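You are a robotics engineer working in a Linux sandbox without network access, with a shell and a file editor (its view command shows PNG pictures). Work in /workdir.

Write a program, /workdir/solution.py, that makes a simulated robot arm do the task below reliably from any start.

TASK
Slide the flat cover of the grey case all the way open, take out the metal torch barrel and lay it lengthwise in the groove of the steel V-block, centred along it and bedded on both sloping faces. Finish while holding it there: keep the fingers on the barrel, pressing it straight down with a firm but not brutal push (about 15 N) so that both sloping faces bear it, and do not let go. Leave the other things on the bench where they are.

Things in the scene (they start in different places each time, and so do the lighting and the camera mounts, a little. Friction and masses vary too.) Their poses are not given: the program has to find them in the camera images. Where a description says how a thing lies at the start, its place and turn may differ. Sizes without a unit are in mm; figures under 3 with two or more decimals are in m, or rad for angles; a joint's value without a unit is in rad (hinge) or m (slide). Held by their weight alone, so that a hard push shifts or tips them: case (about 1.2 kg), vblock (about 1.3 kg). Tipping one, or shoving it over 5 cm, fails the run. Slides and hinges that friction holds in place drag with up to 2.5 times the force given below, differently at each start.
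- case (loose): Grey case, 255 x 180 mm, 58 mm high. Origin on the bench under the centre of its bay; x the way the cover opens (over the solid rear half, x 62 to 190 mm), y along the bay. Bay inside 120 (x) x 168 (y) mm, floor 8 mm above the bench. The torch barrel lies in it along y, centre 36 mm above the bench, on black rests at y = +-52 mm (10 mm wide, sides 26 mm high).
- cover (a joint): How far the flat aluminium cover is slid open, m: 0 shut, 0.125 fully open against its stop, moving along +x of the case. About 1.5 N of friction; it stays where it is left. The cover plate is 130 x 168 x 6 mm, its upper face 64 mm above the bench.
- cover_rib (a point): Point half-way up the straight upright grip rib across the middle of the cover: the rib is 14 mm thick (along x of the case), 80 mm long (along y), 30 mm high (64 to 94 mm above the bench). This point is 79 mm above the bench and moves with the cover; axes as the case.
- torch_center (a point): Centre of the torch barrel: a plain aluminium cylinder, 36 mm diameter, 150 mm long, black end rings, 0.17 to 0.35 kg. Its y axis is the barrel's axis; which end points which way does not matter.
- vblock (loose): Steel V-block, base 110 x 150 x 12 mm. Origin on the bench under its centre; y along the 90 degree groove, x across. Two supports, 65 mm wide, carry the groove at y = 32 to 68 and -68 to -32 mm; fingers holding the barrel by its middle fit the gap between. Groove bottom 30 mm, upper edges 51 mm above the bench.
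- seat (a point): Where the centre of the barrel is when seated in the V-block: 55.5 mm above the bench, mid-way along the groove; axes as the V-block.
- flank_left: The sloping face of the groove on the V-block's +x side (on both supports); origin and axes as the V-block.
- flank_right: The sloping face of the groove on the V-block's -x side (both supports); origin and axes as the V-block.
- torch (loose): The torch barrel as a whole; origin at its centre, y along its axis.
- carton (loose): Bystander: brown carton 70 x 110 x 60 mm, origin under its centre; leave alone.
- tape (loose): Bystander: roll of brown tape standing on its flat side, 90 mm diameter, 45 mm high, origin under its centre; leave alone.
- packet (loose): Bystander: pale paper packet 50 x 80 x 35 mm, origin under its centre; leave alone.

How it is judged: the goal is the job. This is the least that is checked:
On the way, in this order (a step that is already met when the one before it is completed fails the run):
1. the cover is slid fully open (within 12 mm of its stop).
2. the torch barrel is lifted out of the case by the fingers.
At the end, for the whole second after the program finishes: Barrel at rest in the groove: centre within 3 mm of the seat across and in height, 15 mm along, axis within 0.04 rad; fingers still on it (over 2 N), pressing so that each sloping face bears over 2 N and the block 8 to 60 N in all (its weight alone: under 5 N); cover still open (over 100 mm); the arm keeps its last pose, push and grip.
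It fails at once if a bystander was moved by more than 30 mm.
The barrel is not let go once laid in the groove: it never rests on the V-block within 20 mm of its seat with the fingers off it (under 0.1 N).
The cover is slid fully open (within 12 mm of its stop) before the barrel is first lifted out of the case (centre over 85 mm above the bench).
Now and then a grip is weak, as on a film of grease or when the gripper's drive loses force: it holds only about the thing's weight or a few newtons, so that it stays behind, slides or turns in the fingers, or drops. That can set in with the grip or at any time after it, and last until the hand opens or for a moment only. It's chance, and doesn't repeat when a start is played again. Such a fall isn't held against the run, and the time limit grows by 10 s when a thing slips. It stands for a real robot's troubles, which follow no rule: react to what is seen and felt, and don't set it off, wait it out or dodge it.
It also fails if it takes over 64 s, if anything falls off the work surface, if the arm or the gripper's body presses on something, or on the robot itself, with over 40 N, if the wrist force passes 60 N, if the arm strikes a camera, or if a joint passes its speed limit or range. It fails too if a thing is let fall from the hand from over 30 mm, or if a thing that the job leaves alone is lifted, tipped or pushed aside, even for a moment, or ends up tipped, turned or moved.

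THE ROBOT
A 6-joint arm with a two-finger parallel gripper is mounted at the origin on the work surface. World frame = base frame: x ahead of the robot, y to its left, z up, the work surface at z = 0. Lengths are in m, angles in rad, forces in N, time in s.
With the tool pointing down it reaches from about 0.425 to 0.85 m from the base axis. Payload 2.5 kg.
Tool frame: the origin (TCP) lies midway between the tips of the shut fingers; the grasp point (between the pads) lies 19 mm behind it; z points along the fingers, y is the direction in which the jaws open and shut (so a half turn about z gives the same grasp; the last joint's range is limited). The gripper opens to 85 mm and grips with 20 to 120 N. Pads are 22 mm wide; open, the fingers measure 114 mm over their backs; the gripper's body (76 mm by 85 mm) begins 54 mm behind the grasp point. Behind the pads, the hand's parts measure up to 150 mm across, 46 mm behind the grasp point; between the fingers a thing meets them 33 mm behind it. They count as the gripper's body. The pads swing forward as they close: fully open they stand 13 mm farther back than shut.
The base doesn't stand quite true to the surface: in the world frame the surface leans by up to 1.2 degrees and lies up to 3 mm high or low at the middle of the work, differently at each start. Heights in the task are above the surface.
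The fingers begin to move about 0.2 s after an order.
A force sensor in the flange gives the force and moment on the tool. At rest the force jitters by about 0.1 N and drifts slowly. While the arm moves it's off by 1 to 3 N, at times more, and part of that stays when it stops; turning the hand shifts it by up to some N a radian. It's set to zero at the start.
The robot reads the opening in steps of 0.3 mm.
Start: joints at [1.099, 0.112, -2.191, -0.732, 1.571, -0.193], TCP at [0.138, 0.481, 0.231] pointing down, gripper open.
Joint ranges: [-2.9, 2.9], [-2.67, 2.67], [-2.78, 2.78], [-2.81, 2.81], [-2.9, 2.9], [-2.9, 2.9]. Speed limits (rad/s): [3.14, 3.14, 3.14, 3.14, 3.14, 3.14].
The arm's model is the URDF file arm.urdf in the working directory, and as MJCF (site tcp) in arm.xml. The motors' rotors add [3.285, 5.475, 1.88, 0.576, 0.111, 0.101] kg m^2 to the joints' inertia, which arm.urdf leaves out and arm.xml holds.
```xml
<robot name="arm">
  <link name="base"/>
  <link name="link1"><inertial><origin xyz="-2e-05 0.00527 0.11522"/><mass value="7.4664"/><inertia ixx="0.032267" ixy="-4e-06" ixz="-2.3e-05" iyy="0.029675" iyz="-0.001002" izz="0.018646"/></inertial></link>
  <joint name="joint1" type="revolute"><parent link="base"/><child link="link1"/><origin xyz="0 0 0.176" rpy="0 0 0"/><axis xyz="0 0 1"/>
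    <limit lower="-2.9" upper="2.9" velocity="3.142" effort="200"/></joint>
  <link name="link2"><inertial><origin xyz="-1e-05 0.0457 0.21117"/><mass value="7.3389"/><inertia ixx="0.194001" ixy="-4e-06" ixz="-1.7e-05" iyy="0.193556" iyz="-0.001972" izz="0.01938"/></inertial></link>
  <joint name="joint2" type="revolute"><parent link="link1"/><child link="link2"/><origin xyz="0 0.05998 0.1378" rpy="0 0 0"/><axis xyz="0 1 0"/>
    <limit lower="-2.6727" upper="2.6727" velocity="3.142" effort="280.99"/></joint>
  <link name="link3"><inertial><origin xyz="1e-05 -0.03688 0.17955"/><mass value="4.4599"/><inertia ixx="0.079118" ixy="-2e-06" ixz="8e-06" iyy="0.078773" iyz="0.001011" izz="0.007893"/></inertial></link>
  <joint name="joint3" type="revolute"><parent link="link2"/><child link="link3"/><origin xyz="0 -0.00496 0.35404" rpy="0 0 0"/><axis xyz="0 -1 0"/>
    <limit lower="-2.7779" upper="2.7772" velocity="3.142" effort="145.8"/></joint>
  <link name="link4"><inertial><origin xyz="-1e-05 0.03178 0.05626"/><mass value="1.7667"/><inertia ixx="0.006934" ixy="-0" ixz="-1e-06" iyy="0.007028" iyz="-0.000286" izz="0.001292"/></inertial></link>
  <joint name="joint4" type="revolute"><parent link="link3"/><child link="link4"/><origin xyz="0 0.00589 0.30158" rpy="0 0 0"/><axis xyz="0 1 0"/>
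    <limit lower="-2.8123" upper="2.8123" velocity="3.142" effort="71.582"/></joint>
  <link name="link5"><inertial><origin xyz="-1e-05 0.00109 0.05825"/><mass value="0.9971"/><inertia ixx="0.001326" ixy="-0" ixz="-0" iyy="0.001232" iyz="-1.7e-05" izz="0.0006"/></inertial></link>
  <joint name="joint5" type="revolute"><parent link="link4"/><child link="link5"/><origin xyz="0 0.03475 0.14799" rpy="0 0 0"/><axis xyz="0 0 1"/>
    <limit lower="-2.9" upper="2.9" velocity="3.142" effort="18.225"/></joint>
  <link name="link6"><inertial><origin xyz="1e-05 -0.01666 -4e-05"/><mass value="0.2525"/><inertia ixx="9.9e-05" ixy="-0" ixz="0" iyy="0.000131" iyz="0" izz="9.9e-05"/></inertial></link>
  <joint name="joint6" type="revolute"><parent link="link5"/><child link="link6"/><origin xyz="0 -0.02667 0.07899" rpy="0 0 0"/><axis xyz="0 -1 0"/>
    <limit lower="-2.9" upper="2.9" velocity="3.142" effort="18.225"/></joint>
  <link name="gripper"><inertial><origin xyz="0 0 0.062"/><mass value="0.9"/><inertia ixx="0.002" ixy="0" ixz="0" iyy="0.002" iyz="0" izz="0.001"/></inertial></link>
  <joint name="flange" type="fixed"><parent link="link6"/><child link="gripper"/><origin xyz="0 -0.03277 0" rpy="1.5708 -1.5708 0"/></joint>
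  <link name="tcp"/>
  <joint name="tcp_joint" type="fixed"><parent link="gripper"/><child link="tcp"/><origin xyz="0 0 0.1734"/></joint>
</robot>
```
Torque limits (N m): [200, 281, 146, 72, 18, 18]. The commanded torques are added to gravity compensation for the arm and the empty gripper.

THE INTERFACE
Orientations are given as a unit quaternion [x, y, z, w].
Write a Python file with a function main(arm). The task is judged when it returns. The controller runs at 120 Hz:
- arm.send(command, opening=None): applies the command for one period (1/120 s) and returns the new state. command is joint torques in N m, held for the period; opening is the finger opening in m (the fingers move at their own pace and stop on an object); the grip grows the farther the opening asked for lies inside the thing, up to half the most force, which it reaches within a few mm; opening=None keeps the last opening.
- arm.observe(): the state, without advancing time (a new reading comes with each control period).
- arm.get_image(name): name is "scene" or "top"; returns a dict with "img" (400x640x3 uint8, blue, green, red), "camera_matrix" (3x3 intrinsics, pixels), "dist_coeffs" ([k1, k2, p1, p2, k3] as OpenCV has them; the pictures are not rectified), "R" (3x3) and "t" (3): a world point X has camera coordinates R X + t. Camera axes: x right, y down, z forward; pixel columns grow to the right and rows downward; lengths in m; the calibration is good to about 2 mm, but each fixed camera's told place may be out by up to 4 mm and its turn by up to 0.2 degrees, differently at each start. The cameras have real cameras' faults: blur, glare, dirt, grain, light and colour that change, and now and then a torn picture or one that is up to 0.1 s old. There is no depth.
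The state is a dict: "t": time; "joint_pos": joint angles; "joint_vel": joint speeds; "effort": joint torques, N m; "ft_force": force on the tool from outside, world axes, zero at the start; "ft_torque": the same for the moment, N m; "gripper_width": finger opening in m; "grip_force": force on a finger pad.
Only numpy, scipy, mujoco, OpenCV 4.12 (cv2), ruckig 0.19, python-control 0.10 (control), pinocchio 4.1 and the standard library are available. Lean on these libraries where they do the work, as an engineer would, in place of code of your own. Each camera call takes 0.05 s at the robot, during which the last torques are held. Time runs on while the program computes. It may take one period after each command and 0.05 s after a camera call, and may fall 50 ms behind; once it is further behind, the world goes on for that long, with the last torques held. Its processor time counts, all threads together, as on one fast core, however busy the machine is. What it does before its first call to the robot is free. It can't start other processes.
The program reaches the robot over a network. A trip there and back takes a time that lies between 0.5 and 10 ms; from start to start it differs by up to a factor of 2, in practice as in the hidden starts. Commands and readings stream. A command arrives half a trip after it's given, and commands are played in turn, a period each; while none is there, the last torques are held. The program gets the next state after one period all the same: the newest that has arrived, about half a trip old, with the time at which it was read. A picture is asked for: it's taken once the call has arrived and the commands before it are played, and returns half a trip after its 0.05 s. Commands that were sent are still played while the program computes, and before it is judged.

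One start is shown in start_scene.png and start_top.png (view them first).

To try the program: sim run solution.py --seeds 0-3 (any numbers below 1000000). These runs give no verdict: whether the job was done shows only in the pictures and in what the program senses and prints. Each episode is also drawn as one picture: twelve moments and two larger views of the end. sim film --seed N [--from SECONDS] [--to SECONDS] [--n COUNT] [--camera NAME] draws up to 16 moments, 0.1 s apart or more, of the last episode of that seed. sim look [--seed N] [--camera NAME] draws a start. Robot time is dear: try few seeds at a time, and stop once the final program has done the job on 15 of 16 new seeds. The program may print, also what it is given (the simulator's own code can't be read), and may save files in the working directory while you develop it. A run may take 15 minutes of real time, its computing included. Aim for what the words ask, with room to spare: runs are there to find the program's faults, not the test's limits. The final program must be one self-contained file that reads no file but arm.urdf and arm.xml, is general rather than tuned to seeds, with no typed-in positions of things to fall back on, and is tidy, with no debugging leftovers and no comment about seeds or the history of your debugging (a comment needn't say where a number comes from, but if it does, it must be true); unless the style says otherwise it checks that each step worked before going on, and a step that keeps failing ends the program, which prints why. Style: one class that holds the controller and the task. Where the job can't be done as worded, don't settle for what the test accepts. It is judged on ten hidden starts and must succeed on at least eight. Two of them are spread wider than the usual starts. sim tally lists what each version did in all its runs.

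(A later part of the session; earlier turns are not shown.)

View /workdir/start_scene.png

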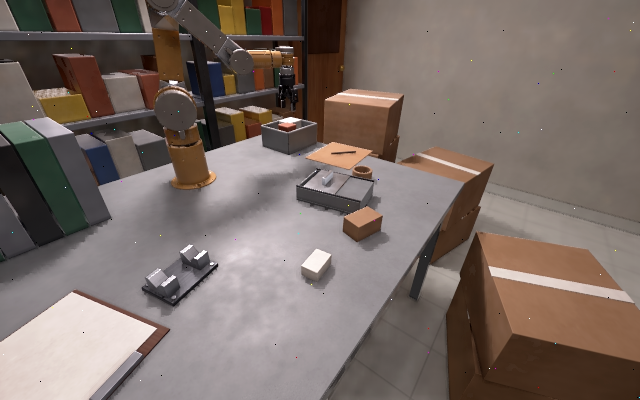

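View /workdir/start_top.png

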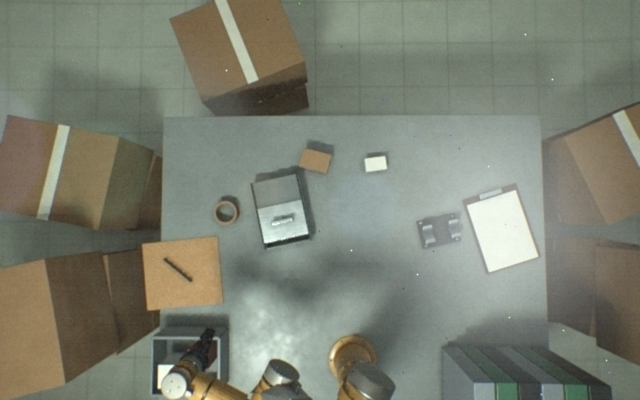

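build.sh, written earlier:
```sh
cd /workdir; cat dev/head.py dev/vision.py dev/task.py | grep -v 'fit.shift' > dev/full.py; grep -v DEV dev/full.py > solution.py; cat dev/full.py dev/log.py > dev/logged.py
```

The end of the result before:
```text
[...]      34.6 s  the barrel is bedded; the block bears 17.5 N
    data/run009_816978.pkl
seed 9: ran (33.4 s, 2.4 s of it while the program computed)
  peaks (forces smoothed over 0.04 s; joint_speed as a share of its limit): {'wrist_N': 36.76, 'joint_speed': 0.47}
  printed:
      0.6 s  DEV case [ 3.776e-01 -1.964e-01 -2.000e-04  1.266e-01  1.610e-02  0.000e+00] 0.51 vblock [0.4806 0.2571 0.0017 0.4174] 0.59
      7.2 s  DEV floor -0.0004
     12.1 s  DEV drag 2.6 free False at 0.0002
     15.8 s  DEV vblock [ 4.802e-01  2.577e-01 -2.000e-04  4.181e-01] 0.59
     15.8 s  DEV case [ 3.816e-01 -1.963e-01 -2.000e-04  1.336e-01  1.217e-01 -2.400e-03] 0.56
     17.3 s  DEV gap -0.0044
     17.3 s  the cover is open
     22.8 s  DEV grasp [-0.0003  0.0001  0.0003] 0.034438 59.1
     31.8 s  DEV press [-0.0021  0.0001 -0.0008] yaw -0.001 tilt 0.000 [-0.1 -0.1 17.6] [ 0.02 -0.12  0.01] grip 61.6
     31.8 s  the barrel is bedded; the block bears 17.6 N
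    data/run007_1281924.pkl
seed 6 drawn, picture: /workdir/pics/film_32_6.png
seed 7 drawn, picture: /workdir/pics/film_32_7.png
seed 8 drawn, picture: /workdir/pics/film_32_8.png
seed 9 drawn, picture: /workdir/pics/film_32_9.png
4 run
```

```bash
cd /workdir; python dev/plot.py 9 19 35; cp pics/a.png pics/b.png; python dev/plot.py 8 0 23
```

View /workdir/pics/b.png

View /workdir/pics/a.png

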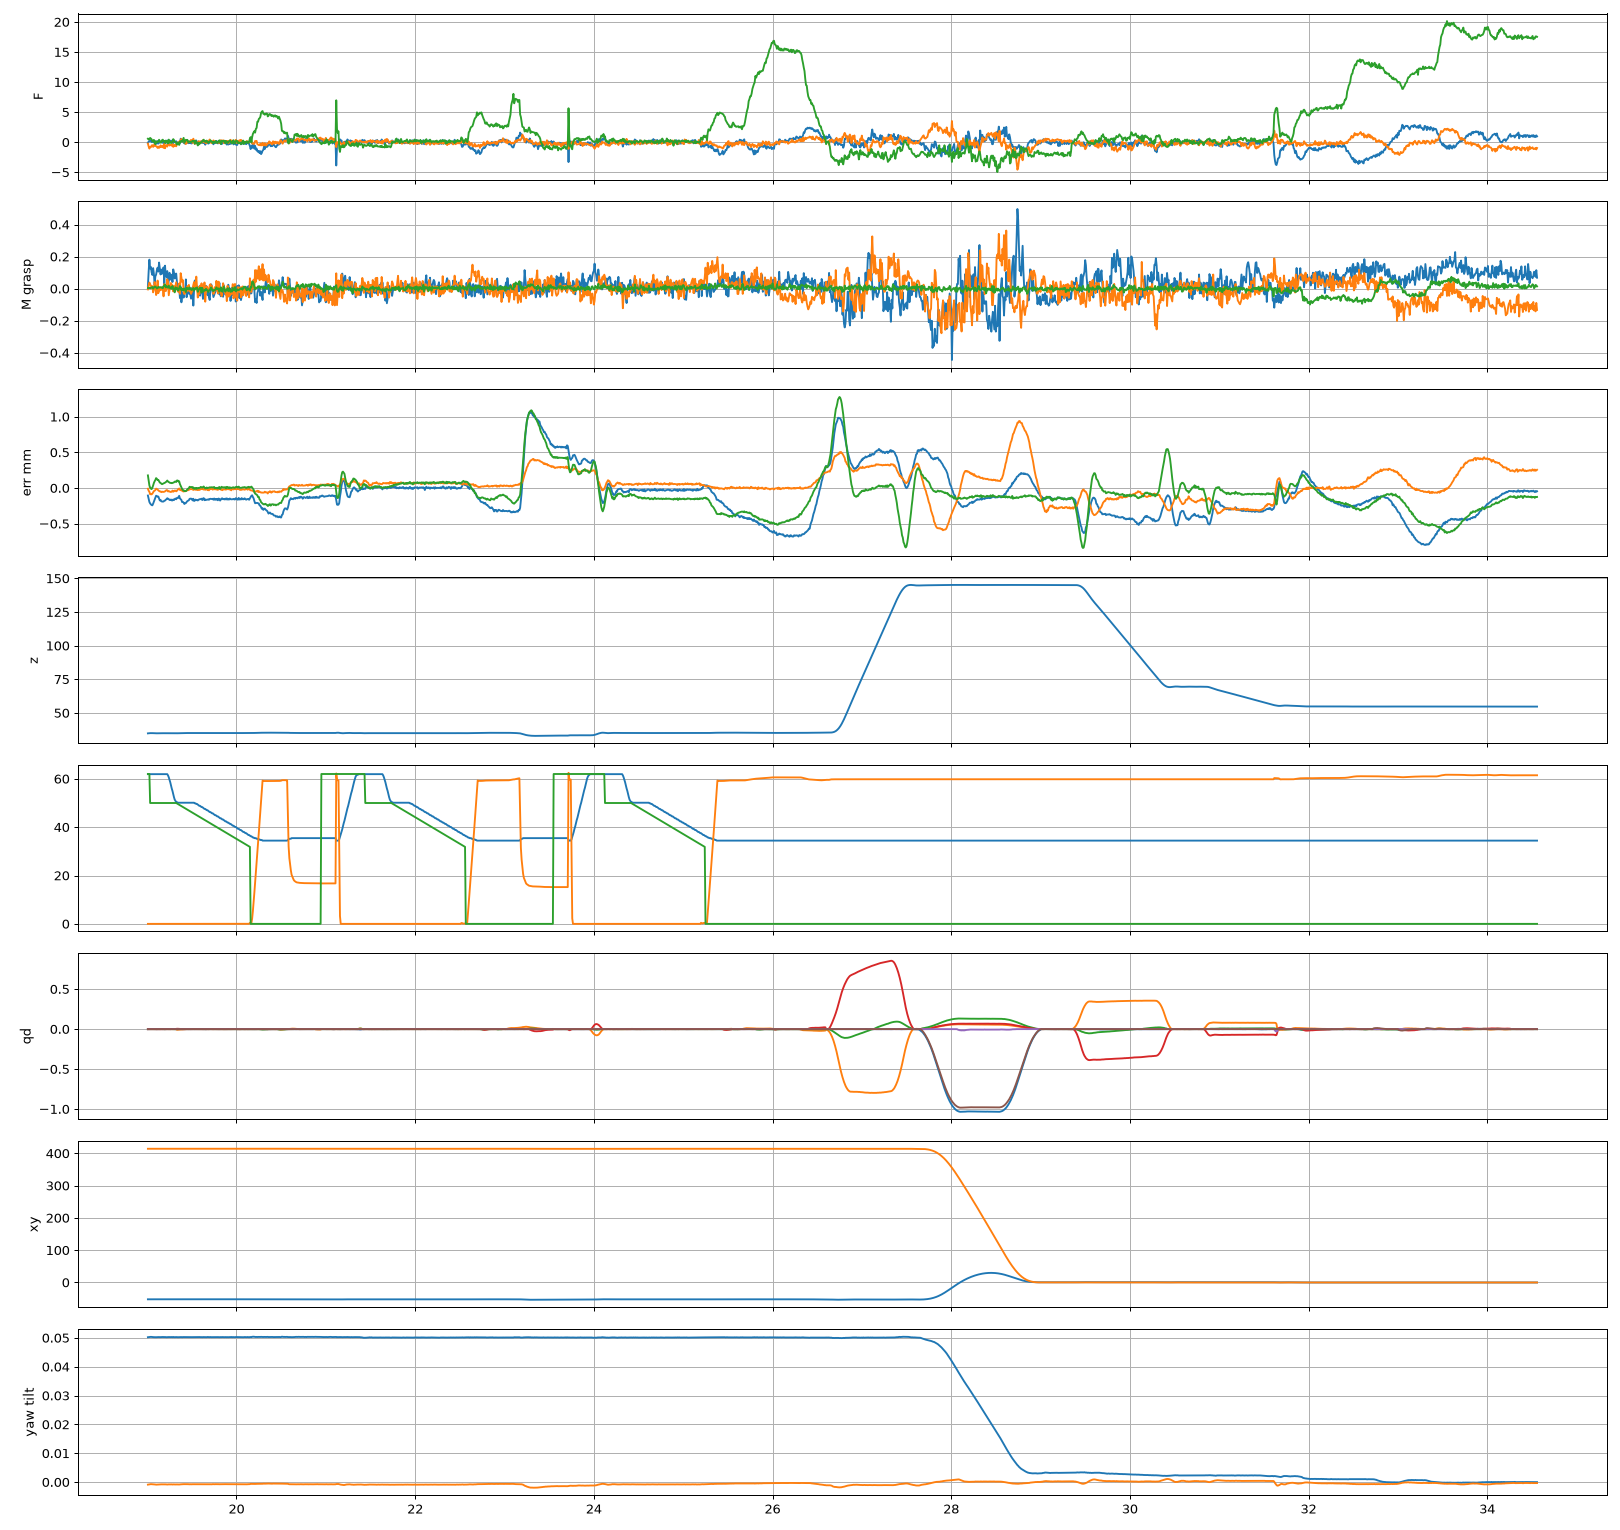

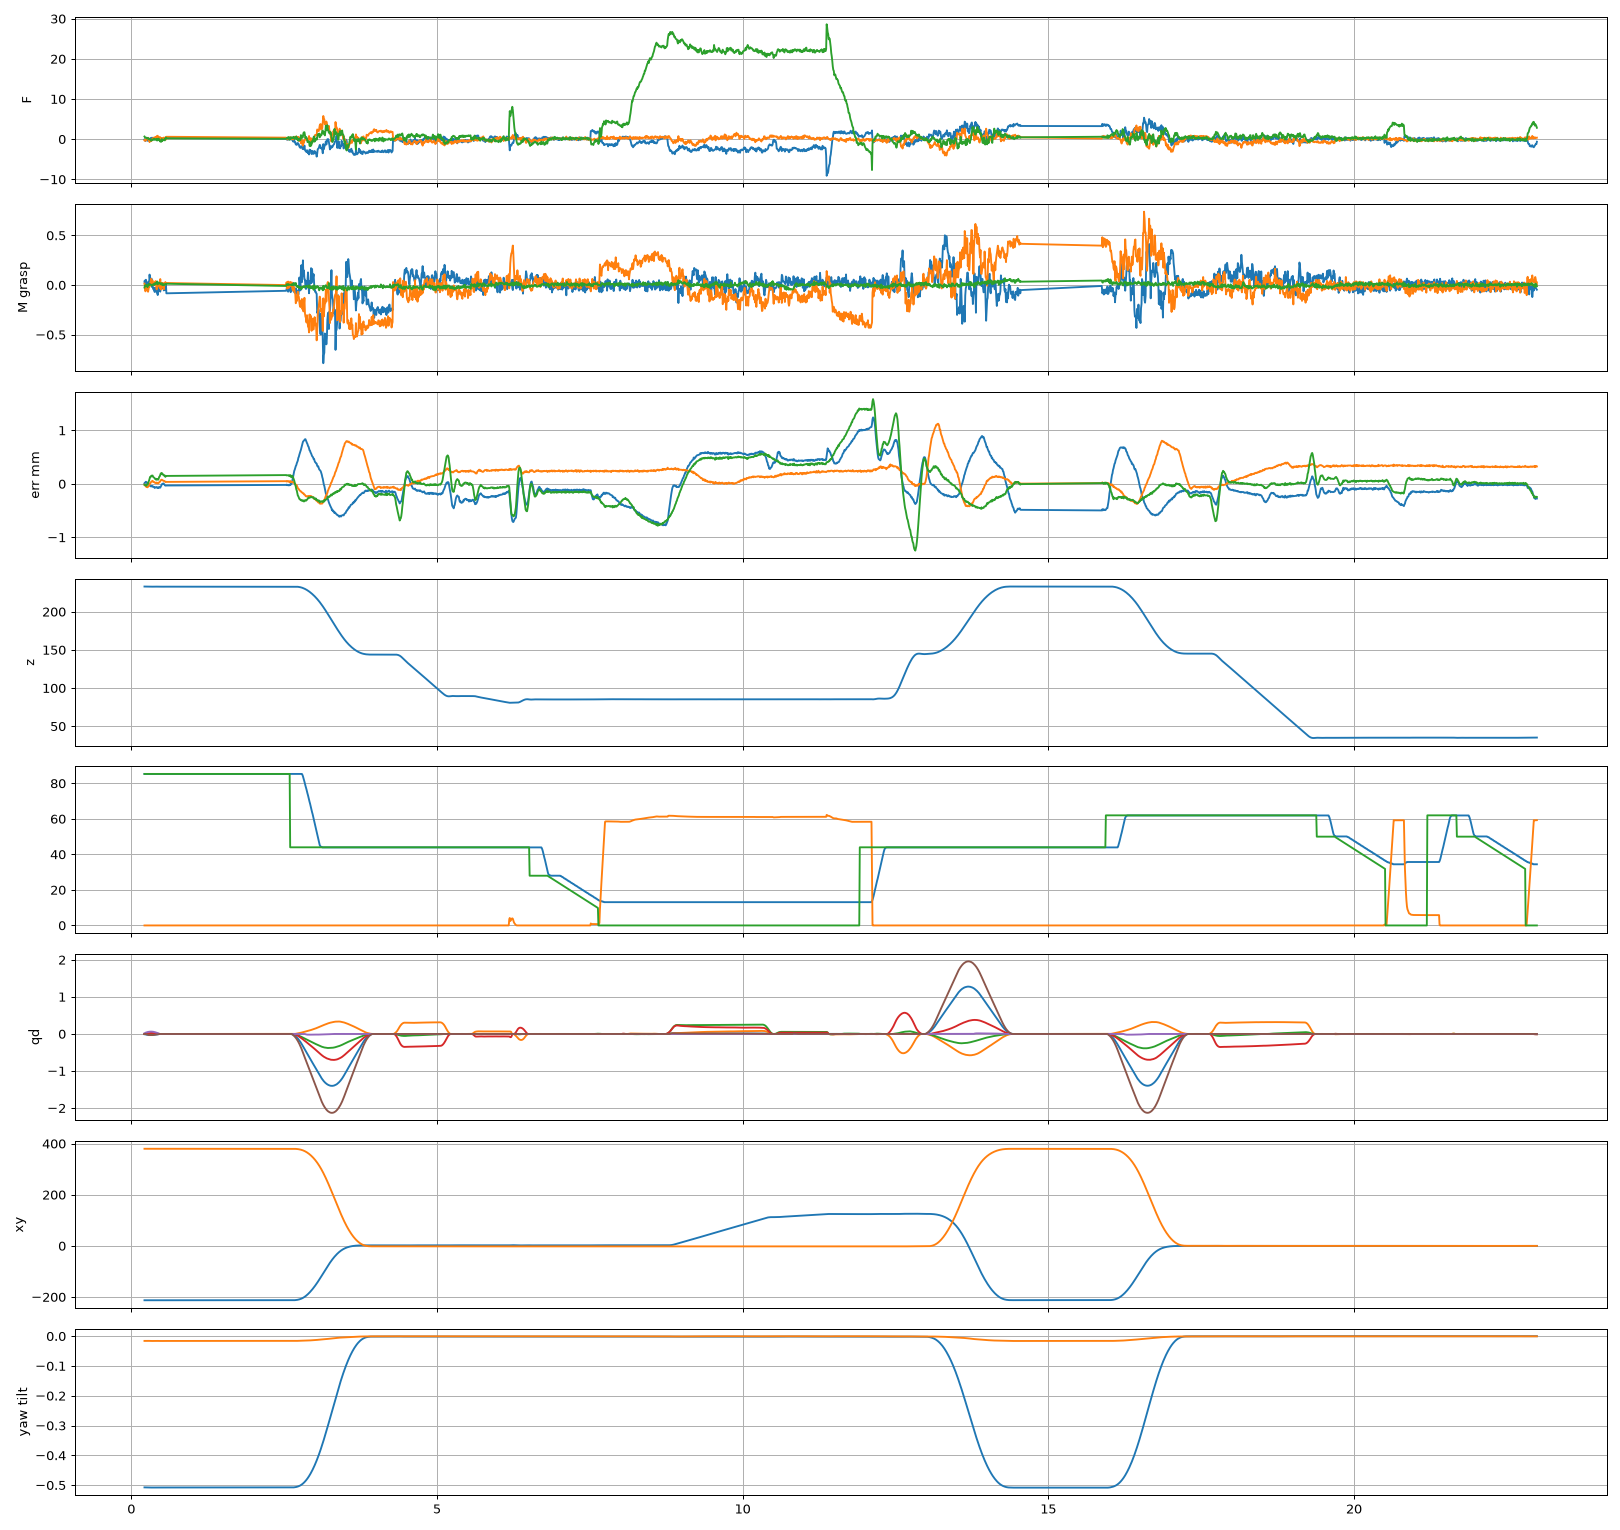

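```bash
cd /workdir; cat > dev/t9.py <<'E'
exec(open('dev/lib.py').read())
ks=[int(a) for a in sys.argv[1:]]; ims=[]
def seated(p):
    r=turn(p[3]); return [(VBLOCK,p[:3],r),(BARREL,p[:3]+r@[p[5],p[4],SEAT_HEIGHT],r)]
for k in ks:
    D,VV=looks(k); c0,_=find_case(VV[0]); c=D['case']
    g=np.r_[c0[:2],D['floor'],c0[3],.125,0]
    cc,sh=fit(VV[1],case_shape,g,[.003,.003,.001,.01,.0005,.01])
    by=lambda p:(p[:3]-c0[:3])@turn(c0[3])[:,1]+p[5]
    v=D['vblock']; res=[fit(VV[-1],seated,np.r_[v,a,0],[.005,.005,.001,.02,.01,.001]) for a in (-.008,0,.008)]; p,s=max(res,key=lambda r:r[1])
    fit(VV[-1],seated,p,[.005,.005,.001,.02,.01,.001],(.5,)*3); shf=fit.shift
    print(k,'barrel y in first-look frame: used %.1f constrained %.1f'%(1e3*by(c),1e3*by(cc)),'yaw',(np.array([c[3],cc[3]])-c0[3]).round(3),'| end: along %.1f'%(1e3*p[4]),[round(1e3*r[0][4],1) for r in res],'block moved',(1e3*(p-np.r_[v,0,0])[:2]).round(1),round(s,2))
    ims.append(np.vstack([overlay(VV[-1][i],seated(p),shf[2*i:2*i+2],480,40) for i in (0,1)]))
cv2.imwrite('pics/a.png',np.hstack(ims[:4]))
E
python dev/t9.py 6 7 8 9
```

View /workdir/pics/a.png

```text
6 barrel y in first-look frame: used -0.4 constrained -0.5 yaw [0.006 0.004] | end: along 9.7 [np.float64(-4.2), np.float64(-3.3), np.float64(9.7)] block moved [-1.4  1.5] 0.4
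7 barrel y in first-look frame: used -2.8 constrained -2.4 yaw [0.007 0.007] | end: along -0.7 [np.float64(-1.5), np.float64(-0.7), np.float64(0.2)] block moved [1.3 0.9] 0.34
8 barrel y in first-look frame: used 2.0 constrained 2.5 yaw [0.001 0.   ] | end: along 2.4 [np.float64(2.1), np.float64(2.4), np.float64(2.5)] block moved [ 0.1 -0.9] 0.36
9 barrel y in first-look frame: used -4.6 constrained -4.3 yaw [-0.013 -0.009] | end: along 3.0 [np.float64(-10.0), np.float64(3.0), np.float64(2.9)] block moved [ 0.4 -0.7] 0.4
```

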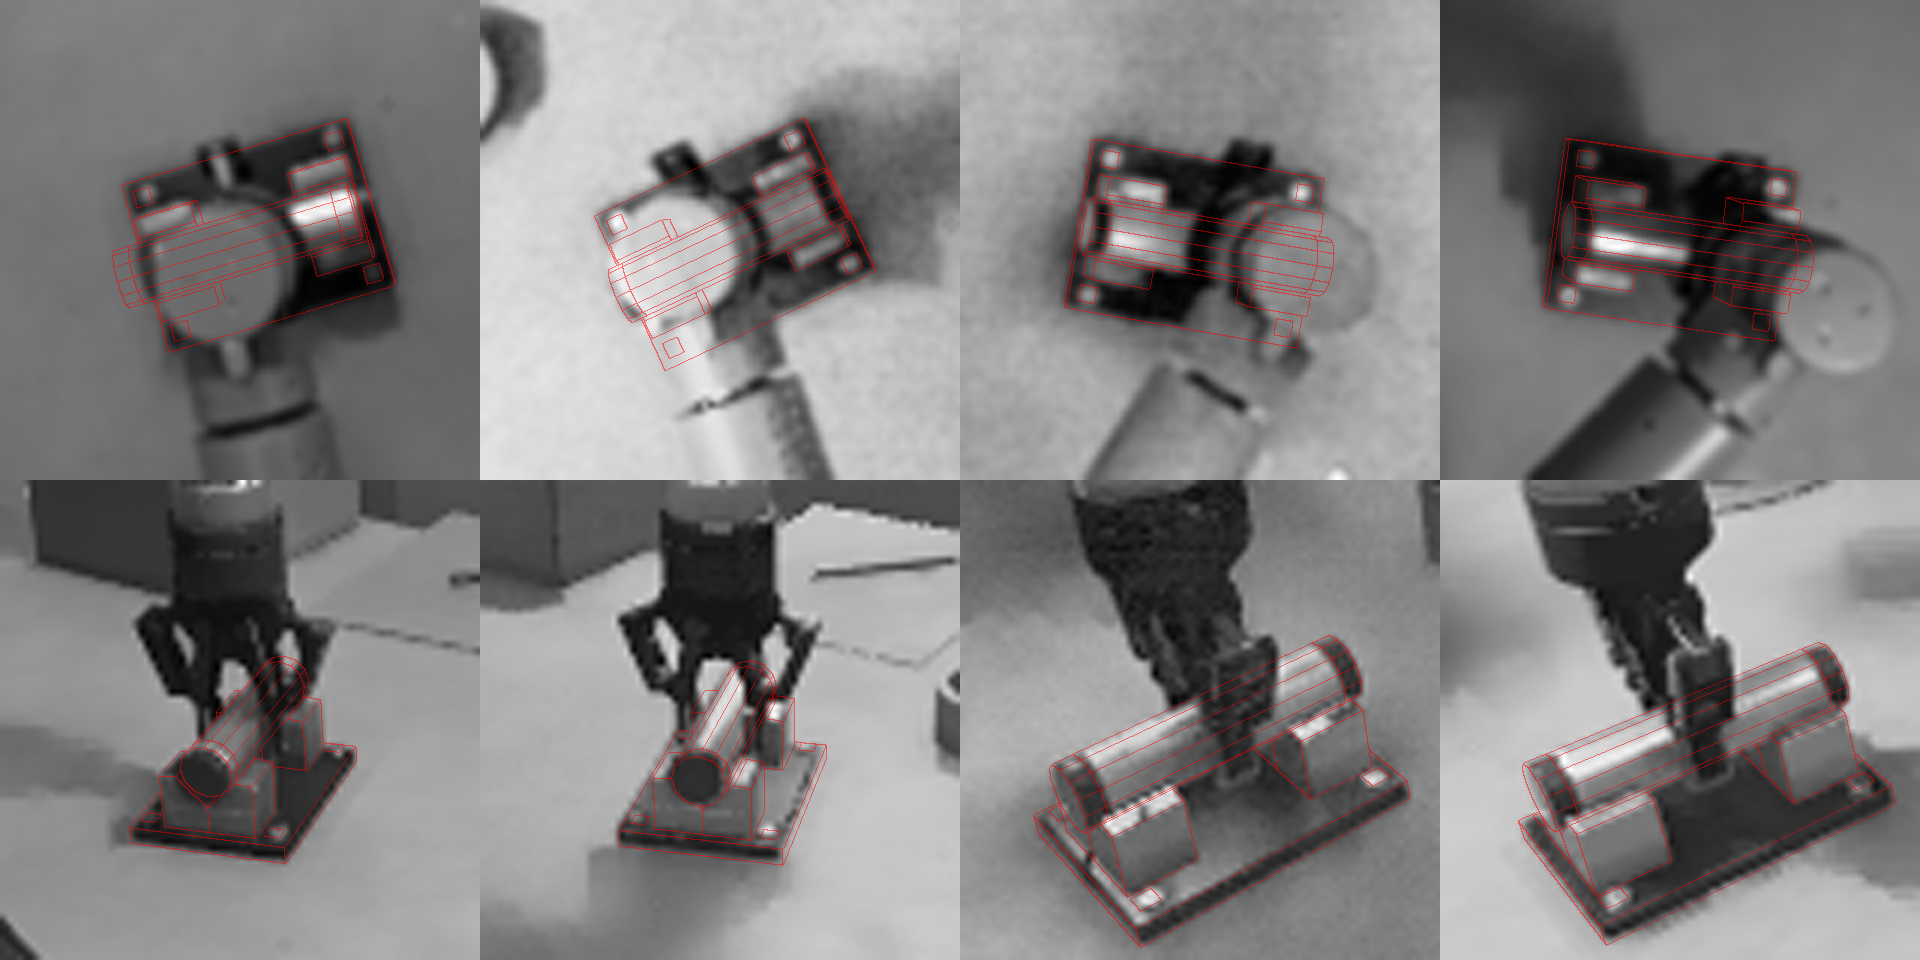

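```bash
cd /workdir; python - <<'E'
import sys; sys.path.insert(0,'dev'); from ed import Ed
e=Ed('dev/task.py')
e.rep('''        timing, given''','''        swing = end[1] - start[1] if arc else 0.0
        turning = max(abs(swing), abs(end[3] - start[3] - swing), 1e-6)     # of the first or last joint
        speed = min(speed, self.JOINT_SPEED * length / turning)
        timing, given''')
e.rep("    TRAVEL_HEIGHT = 0.145\n","    JOINT_SPEED = 1.7\n    TRAVEL_HEIGHT = 0.145\n")
e.between("            along = turn(self.case[3])[:, 0]\n            if stop","            self.report(\"the cover is not",'''            # The pictures give the opening to some mm only; a felt stop is far more exact.
            if stop is not None and self.case[4] > COVER_TRAVEL - 15 * MM:
                along = turn(self.case[3])[:, 0]
                self.case[:3] += along * ((stop - self.case[:3]) @ along - COVER_TRAVEL)
                return
            if self.case[4] > COVER_TRAVEL - 4 * MM:
                return
''')
e.rep('''        pose = self.goal.copy()
        for _ in range(3):''','''        pose = self.goal.copy()
        for _ in range(4):''')
E
sh dev/build.sh
cat > dev/w_bench.py <<'E'

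_carry=TorchJob.carry; _n=[0]
def carry(self):
    _n[0]+=1
    if _n[0]>1: return _carry(self)
    self.payload=2.5; self.move_to_height(.145,.15)
    d=self.vblock[:2]-self.case[:2]
    spot=self.vblock[:2]+[0.0,np.sign(d[1])*-0.17] if np.linalg.norm(d)>.42 else self.vblock[:2]+[0.17,0]
    self.move(self.above(spot,-.6 if np.linalg.norm(d)<=.42 else 1.3),.4,arc=True); self.tare()
    self.move_to_height(.03,.08,self.feels(6)); self.move_to_height(.015,.02,self.feels(4)); self.payload=0
    self.report(f"laid {self.pose().round(4)}")
    for w in np.linspace(.034,.045,60): self.opening=w; self.step()
    self.set_opening(.06); return False
TorchJob.carry=carry
E
cat > dev/w_back.py <<'E'

_carry=TorchJob.carry; _n=[0]
def carry(self):
    _n[0]+=1
    return _carry(self) and _n[0]>1
TorchJob.carry=carry
_rock=TorchJob.rock; _step=TorchJob.step; _w=[False]
def rock(self):
    if not _w[0]: _w[0]=True; self.opening=.0350
    return _rock(self)
def step(self):
    if _w[0]: self.opening=min(.03597,self.opening+np.clip((self.state['grip_force']-4)*1.5e-7,-1e-6,8e-6))
    _step(self)
TorchJob.rock=rock; TorchJob.step=step
E
cat dev/full.py dev/w_bench.py dev/log.py > dev/x1.py; cat dev/full.py dev/w_back.py dev/log.py > dev/x2.py; sim run dev/x1.py --seeds 10; sim run dev/x2.py --seeds 11; python dev/plot.py 11 20 70
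```

View /workdir/pics/a.png

```text
seed 10: ran (49.12 s, 3.04 s of it while the program computed)
  peaks (forces smoothed over 0.04 s; joint_speed as a share of its limit): {'wrist_N': 36.31, 'joint_speed': 0.52}
  printed:
      0.6 s  DEV case [ 5.389e-01  1.205e-01 -1.000e-04 -5.644e-01  2.940e-02  0.000e+00] 0.60 vblock [ 5.552e-01 -2.085e-01 -2.000e-04  3.415e-01] 0.58
      6.2 s  DEV floor 0.0002
     11.1 s  DEV drag 2.5 free False at 0.0023
     14.4 s  DEV vblock [ 5.553e-01 -2.085e-01  2.000e-04  3.401e-01] 0.58
     14.4 s  DEV case [ 5.443e-01  1.166e-01  4.000e-04 -5.671e-01  1.203e-01 -9.000e-04] 0.65
     15.9 s  the cover is open
     20.8 s  DEV grasp [0.0003 0.0001 0.0002] 0.034438 59.3
     26.8 s  laid [ 7.256e-01 -2.083e-01  1.840e-02 -5.995e-01  4.000e-04]
     27.6 s  the barrel slips
     30.9 s  DEV barrel [ 0.72848335 -0.210484    0.01837349 -0.59886358 -0.00211715]
     30.9 s  DEV vblock [ 5.553e-01 -2.085e-01  2.000e-04  3.403e-01] 0.58
     37.9 s  DEV grasp [0.0001 0.0006 0.0003] 0.034181 59.4
     47.5 s  DEV press [-0.0018  0.0001  0.0031] yaw 0.002 tilt -0.001 [ 0.7 -0.4 17.5] [-0.06 -0.02  0.03] grip 61.7
     47.5 s  the barrel is bedded; the block bears 17.5 N
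    data/run010_889821.pkl
seed 10 drawn, picture: /workdir/pics/film_33_10.png
1 run
seed 11: ran (49.41 s, 2.27 s of it while the program computed)
  peaks (forces smoothed over 0.04 s; joint_speed as a share of its limit): {'wrist_N': 27.87, 'joint_speed': 0.46}
  printed:
      0.6 s  DEV case [ 0.3412  0.2857 -0.0009 -0.0848  0.018   0.    ] 0.55 vblock [ 0.5398 -0.2359 -0.0027 -0.3685] 0.56
      6.1 s  DEV floor -0.0016
     11.0 s  DEV drag 3.7 free False at -0.0007
     13.9 s  DEV vblock [ 0.5411 -0.2359 -0.0017 -0.371 ] 0.49
     13.9 s  DEV case [ 0.342   0.2861 -0.0017 -0.091   0.1196 -0.002 ] 0.58
     15.3 s  the cover is open
     19.9 s  DEV grasp [0.0002 0.0003 0.0002] 0.034438 59.2
     20.3 s  the grip is weak: gripping anew
     22.3 s  DEV grasp [0.0001 0.0001 0.0002] 0.034438 59.2
     27.4 s  the barrel slips
     34.8 s  DEV grasp [0.0001 0.0006 0.0004] 0.034438 59.1
     35.5 s  the grip is weak: gripping anew
     37.5 s  DEV grasp [-0.0001  0.0003  0.0003] 0.034438 59.2
     47.8 s  DEV press [ 0.0016 -0.     -0.0005] yaw 0.001 tilt -0.001 [ 0.5 -0.2 18.2] [ 0.07 -0.01  0.01] grip 7.5
     47.8 s  the barrel is bedded; the block bears 18.2 N
    data/run011_1316469.pkl
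seed 11 drawn, picture: /workdir/pics/film_34_11.png
1 run
```

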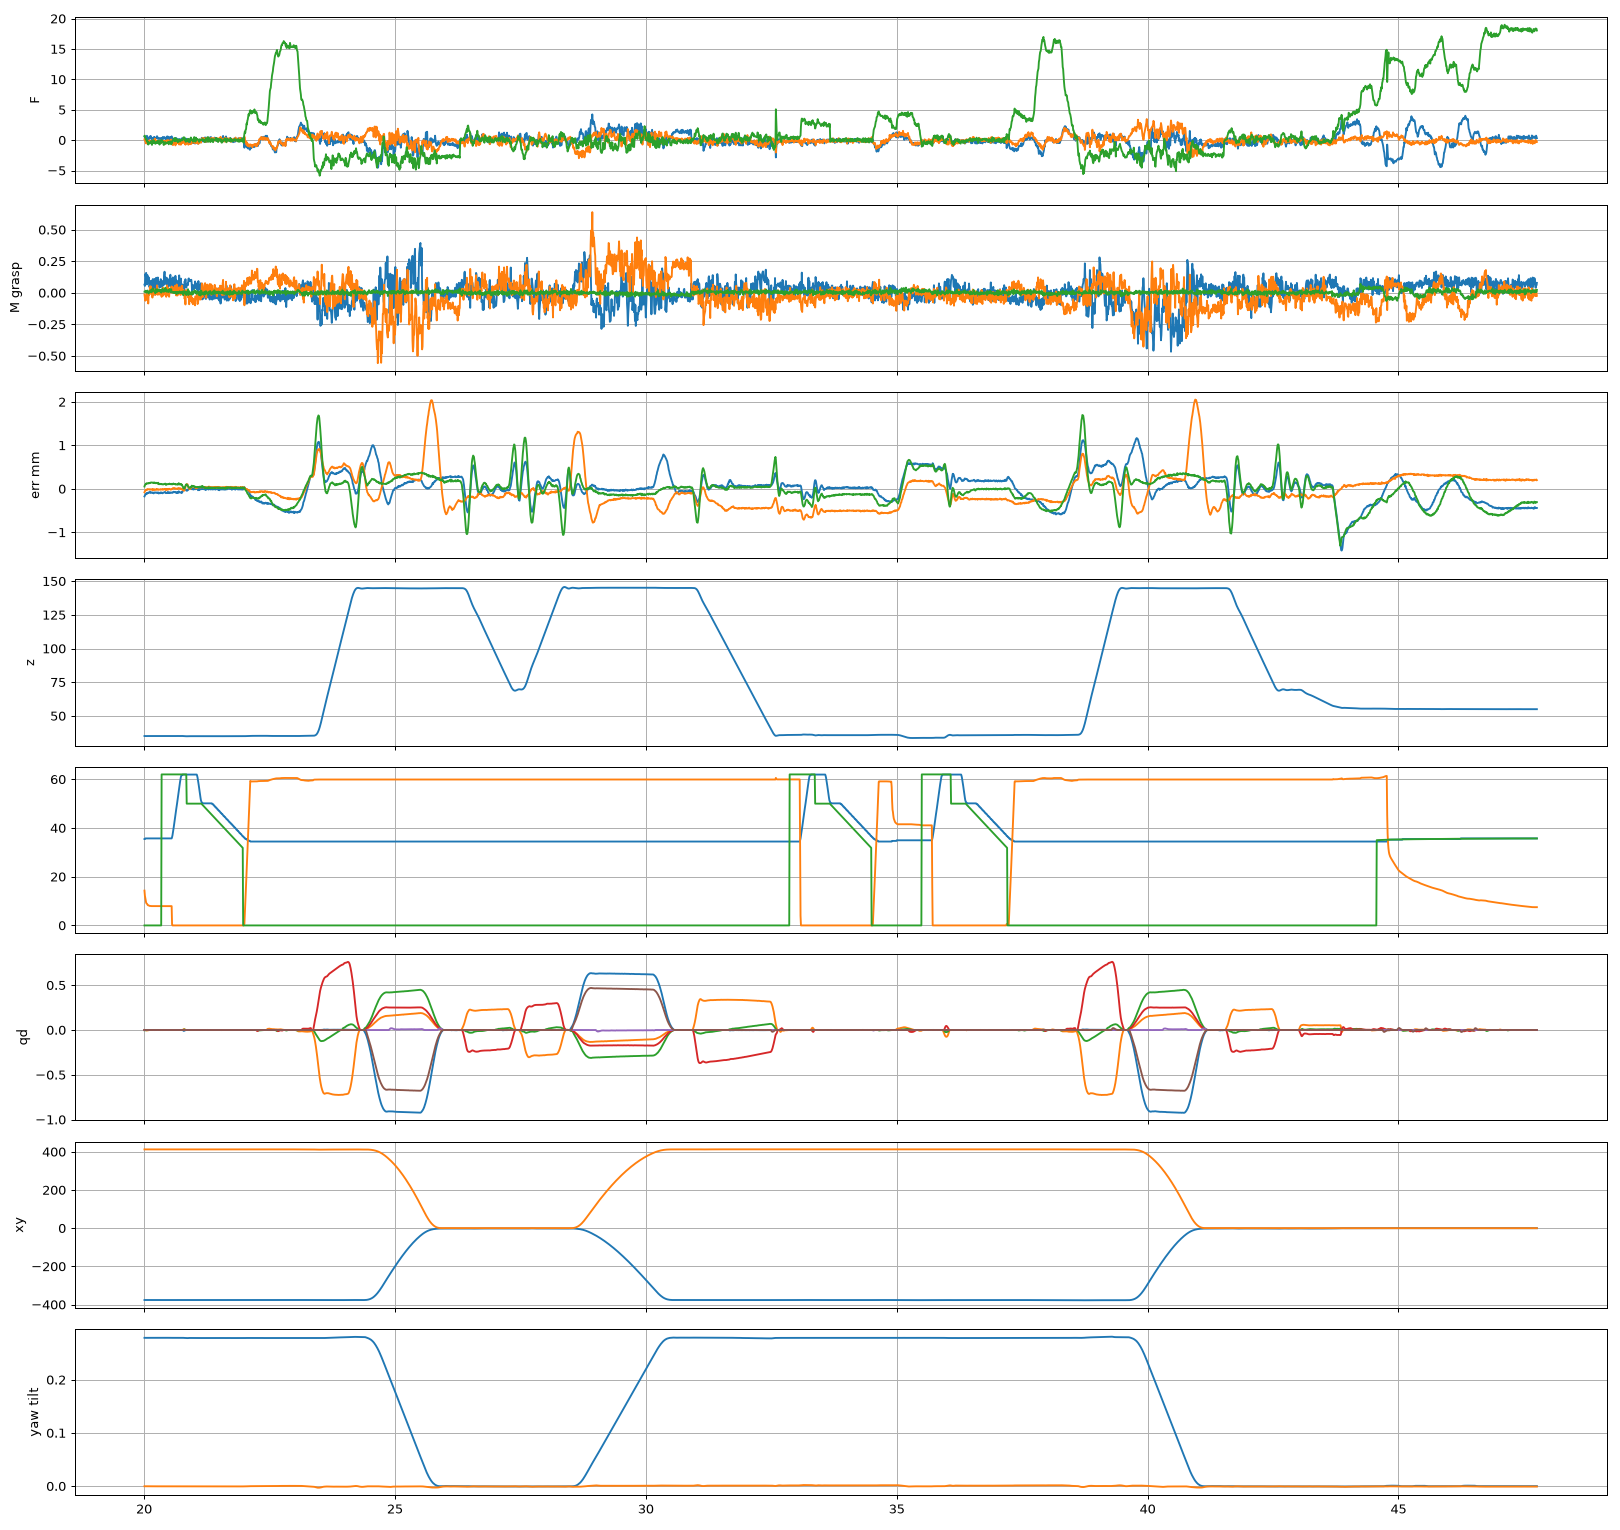

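```bash
cd /workdir; python - <<'E'
import sys; sys.path.insert(0,'dev'); from ed import Ed
e=Ed('dev/task.py')
e.rep('self.state["grip_force"] < 30','self.state["grip_force"] < 0.88 * self.FULL_GRIP')
e.rep("    PUSH = 15.0\n","    FULL_GRIP = 60.0\n    PUSH = 15.0\n")
e.between("        self.tare()\n        touches = self.feels(6)","        self.move_to_height(self.height() + 5",'''        # From here the groove is the nearest safe place for it, however weak the grip becomes.
        self.tare()
        touches = self.feels(6)
        if self.move_to_height(SEAT_HEIGHT + 14 * MM, 0.08, lambda: not self.holds() or touches()):
            return True
        # An early touch means that the barrel has sagged or turned; a little of that is bedded out.
        usable = self.holds() and self.height() < SEAT_HEIGHT + 24 * MM
''')
E
sh dev/build.sh
cat > dev/w_light.py <<'E'

_rock=TorchJob.rock; _step=TorchJob.step; _w=[False]
def rock(self):
    if not _w[0]: _w[0]=True; self.opening=.0359
    return _rock(self)
def step(self):
    if _w[0]: self.opening+=np.clip((self.state['grip_force']-3)*2e-7,-1e-6,1e-6)
    _step(self)
TorchJob.rock=rock; TorchJob.step=step
E
cat dev/full.py dev/w_light.py dev/log.py > dev/x2.py; sim run dev/x2.py --seeds 12; python dev/plot.py 12 26 70
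```

View /workdir/pics/a.png

```text
seed 12: ran (35.27 s, 2.37 s of it while the program computed)
  peaks (forces smoothed over 0.04 s; joint_speed as a share of its limit): {'wrist_N': 27.53, 'joint_speed': 0.48}
  printed:
      0.6 s  DEV case [ 0.3875 -0.1692 -0.0019  0.0038  0.0255  0.    ] 0.65 vblock [ 0.5188  0.1768 -0.0014 -0.3866] 0.60
      6.8 s  DEV floor 0.0030
     11.6 s  DEV drag 2.6 free False at 0.0010
     15.4 s  DEV vblock [ 0.5197  0.1759  0.0028 -0.3873] 0.60
     15.4 s  DEV case [ 0.3878 -0.1697  0.0024  0.0085  0.1269  0.0004] 0.66
     16.8 s  the cover is open
     22.4 s  DEV grasp [-0.0001  0.0002  0.0003] 0.034438 59.2
     33.3 s  stopped: the barrel finds no support in the groove
    data/run012_1057243.pkl
seed 12 drawn, picture: /workdir/pics/film_35_12.png
1 run
```

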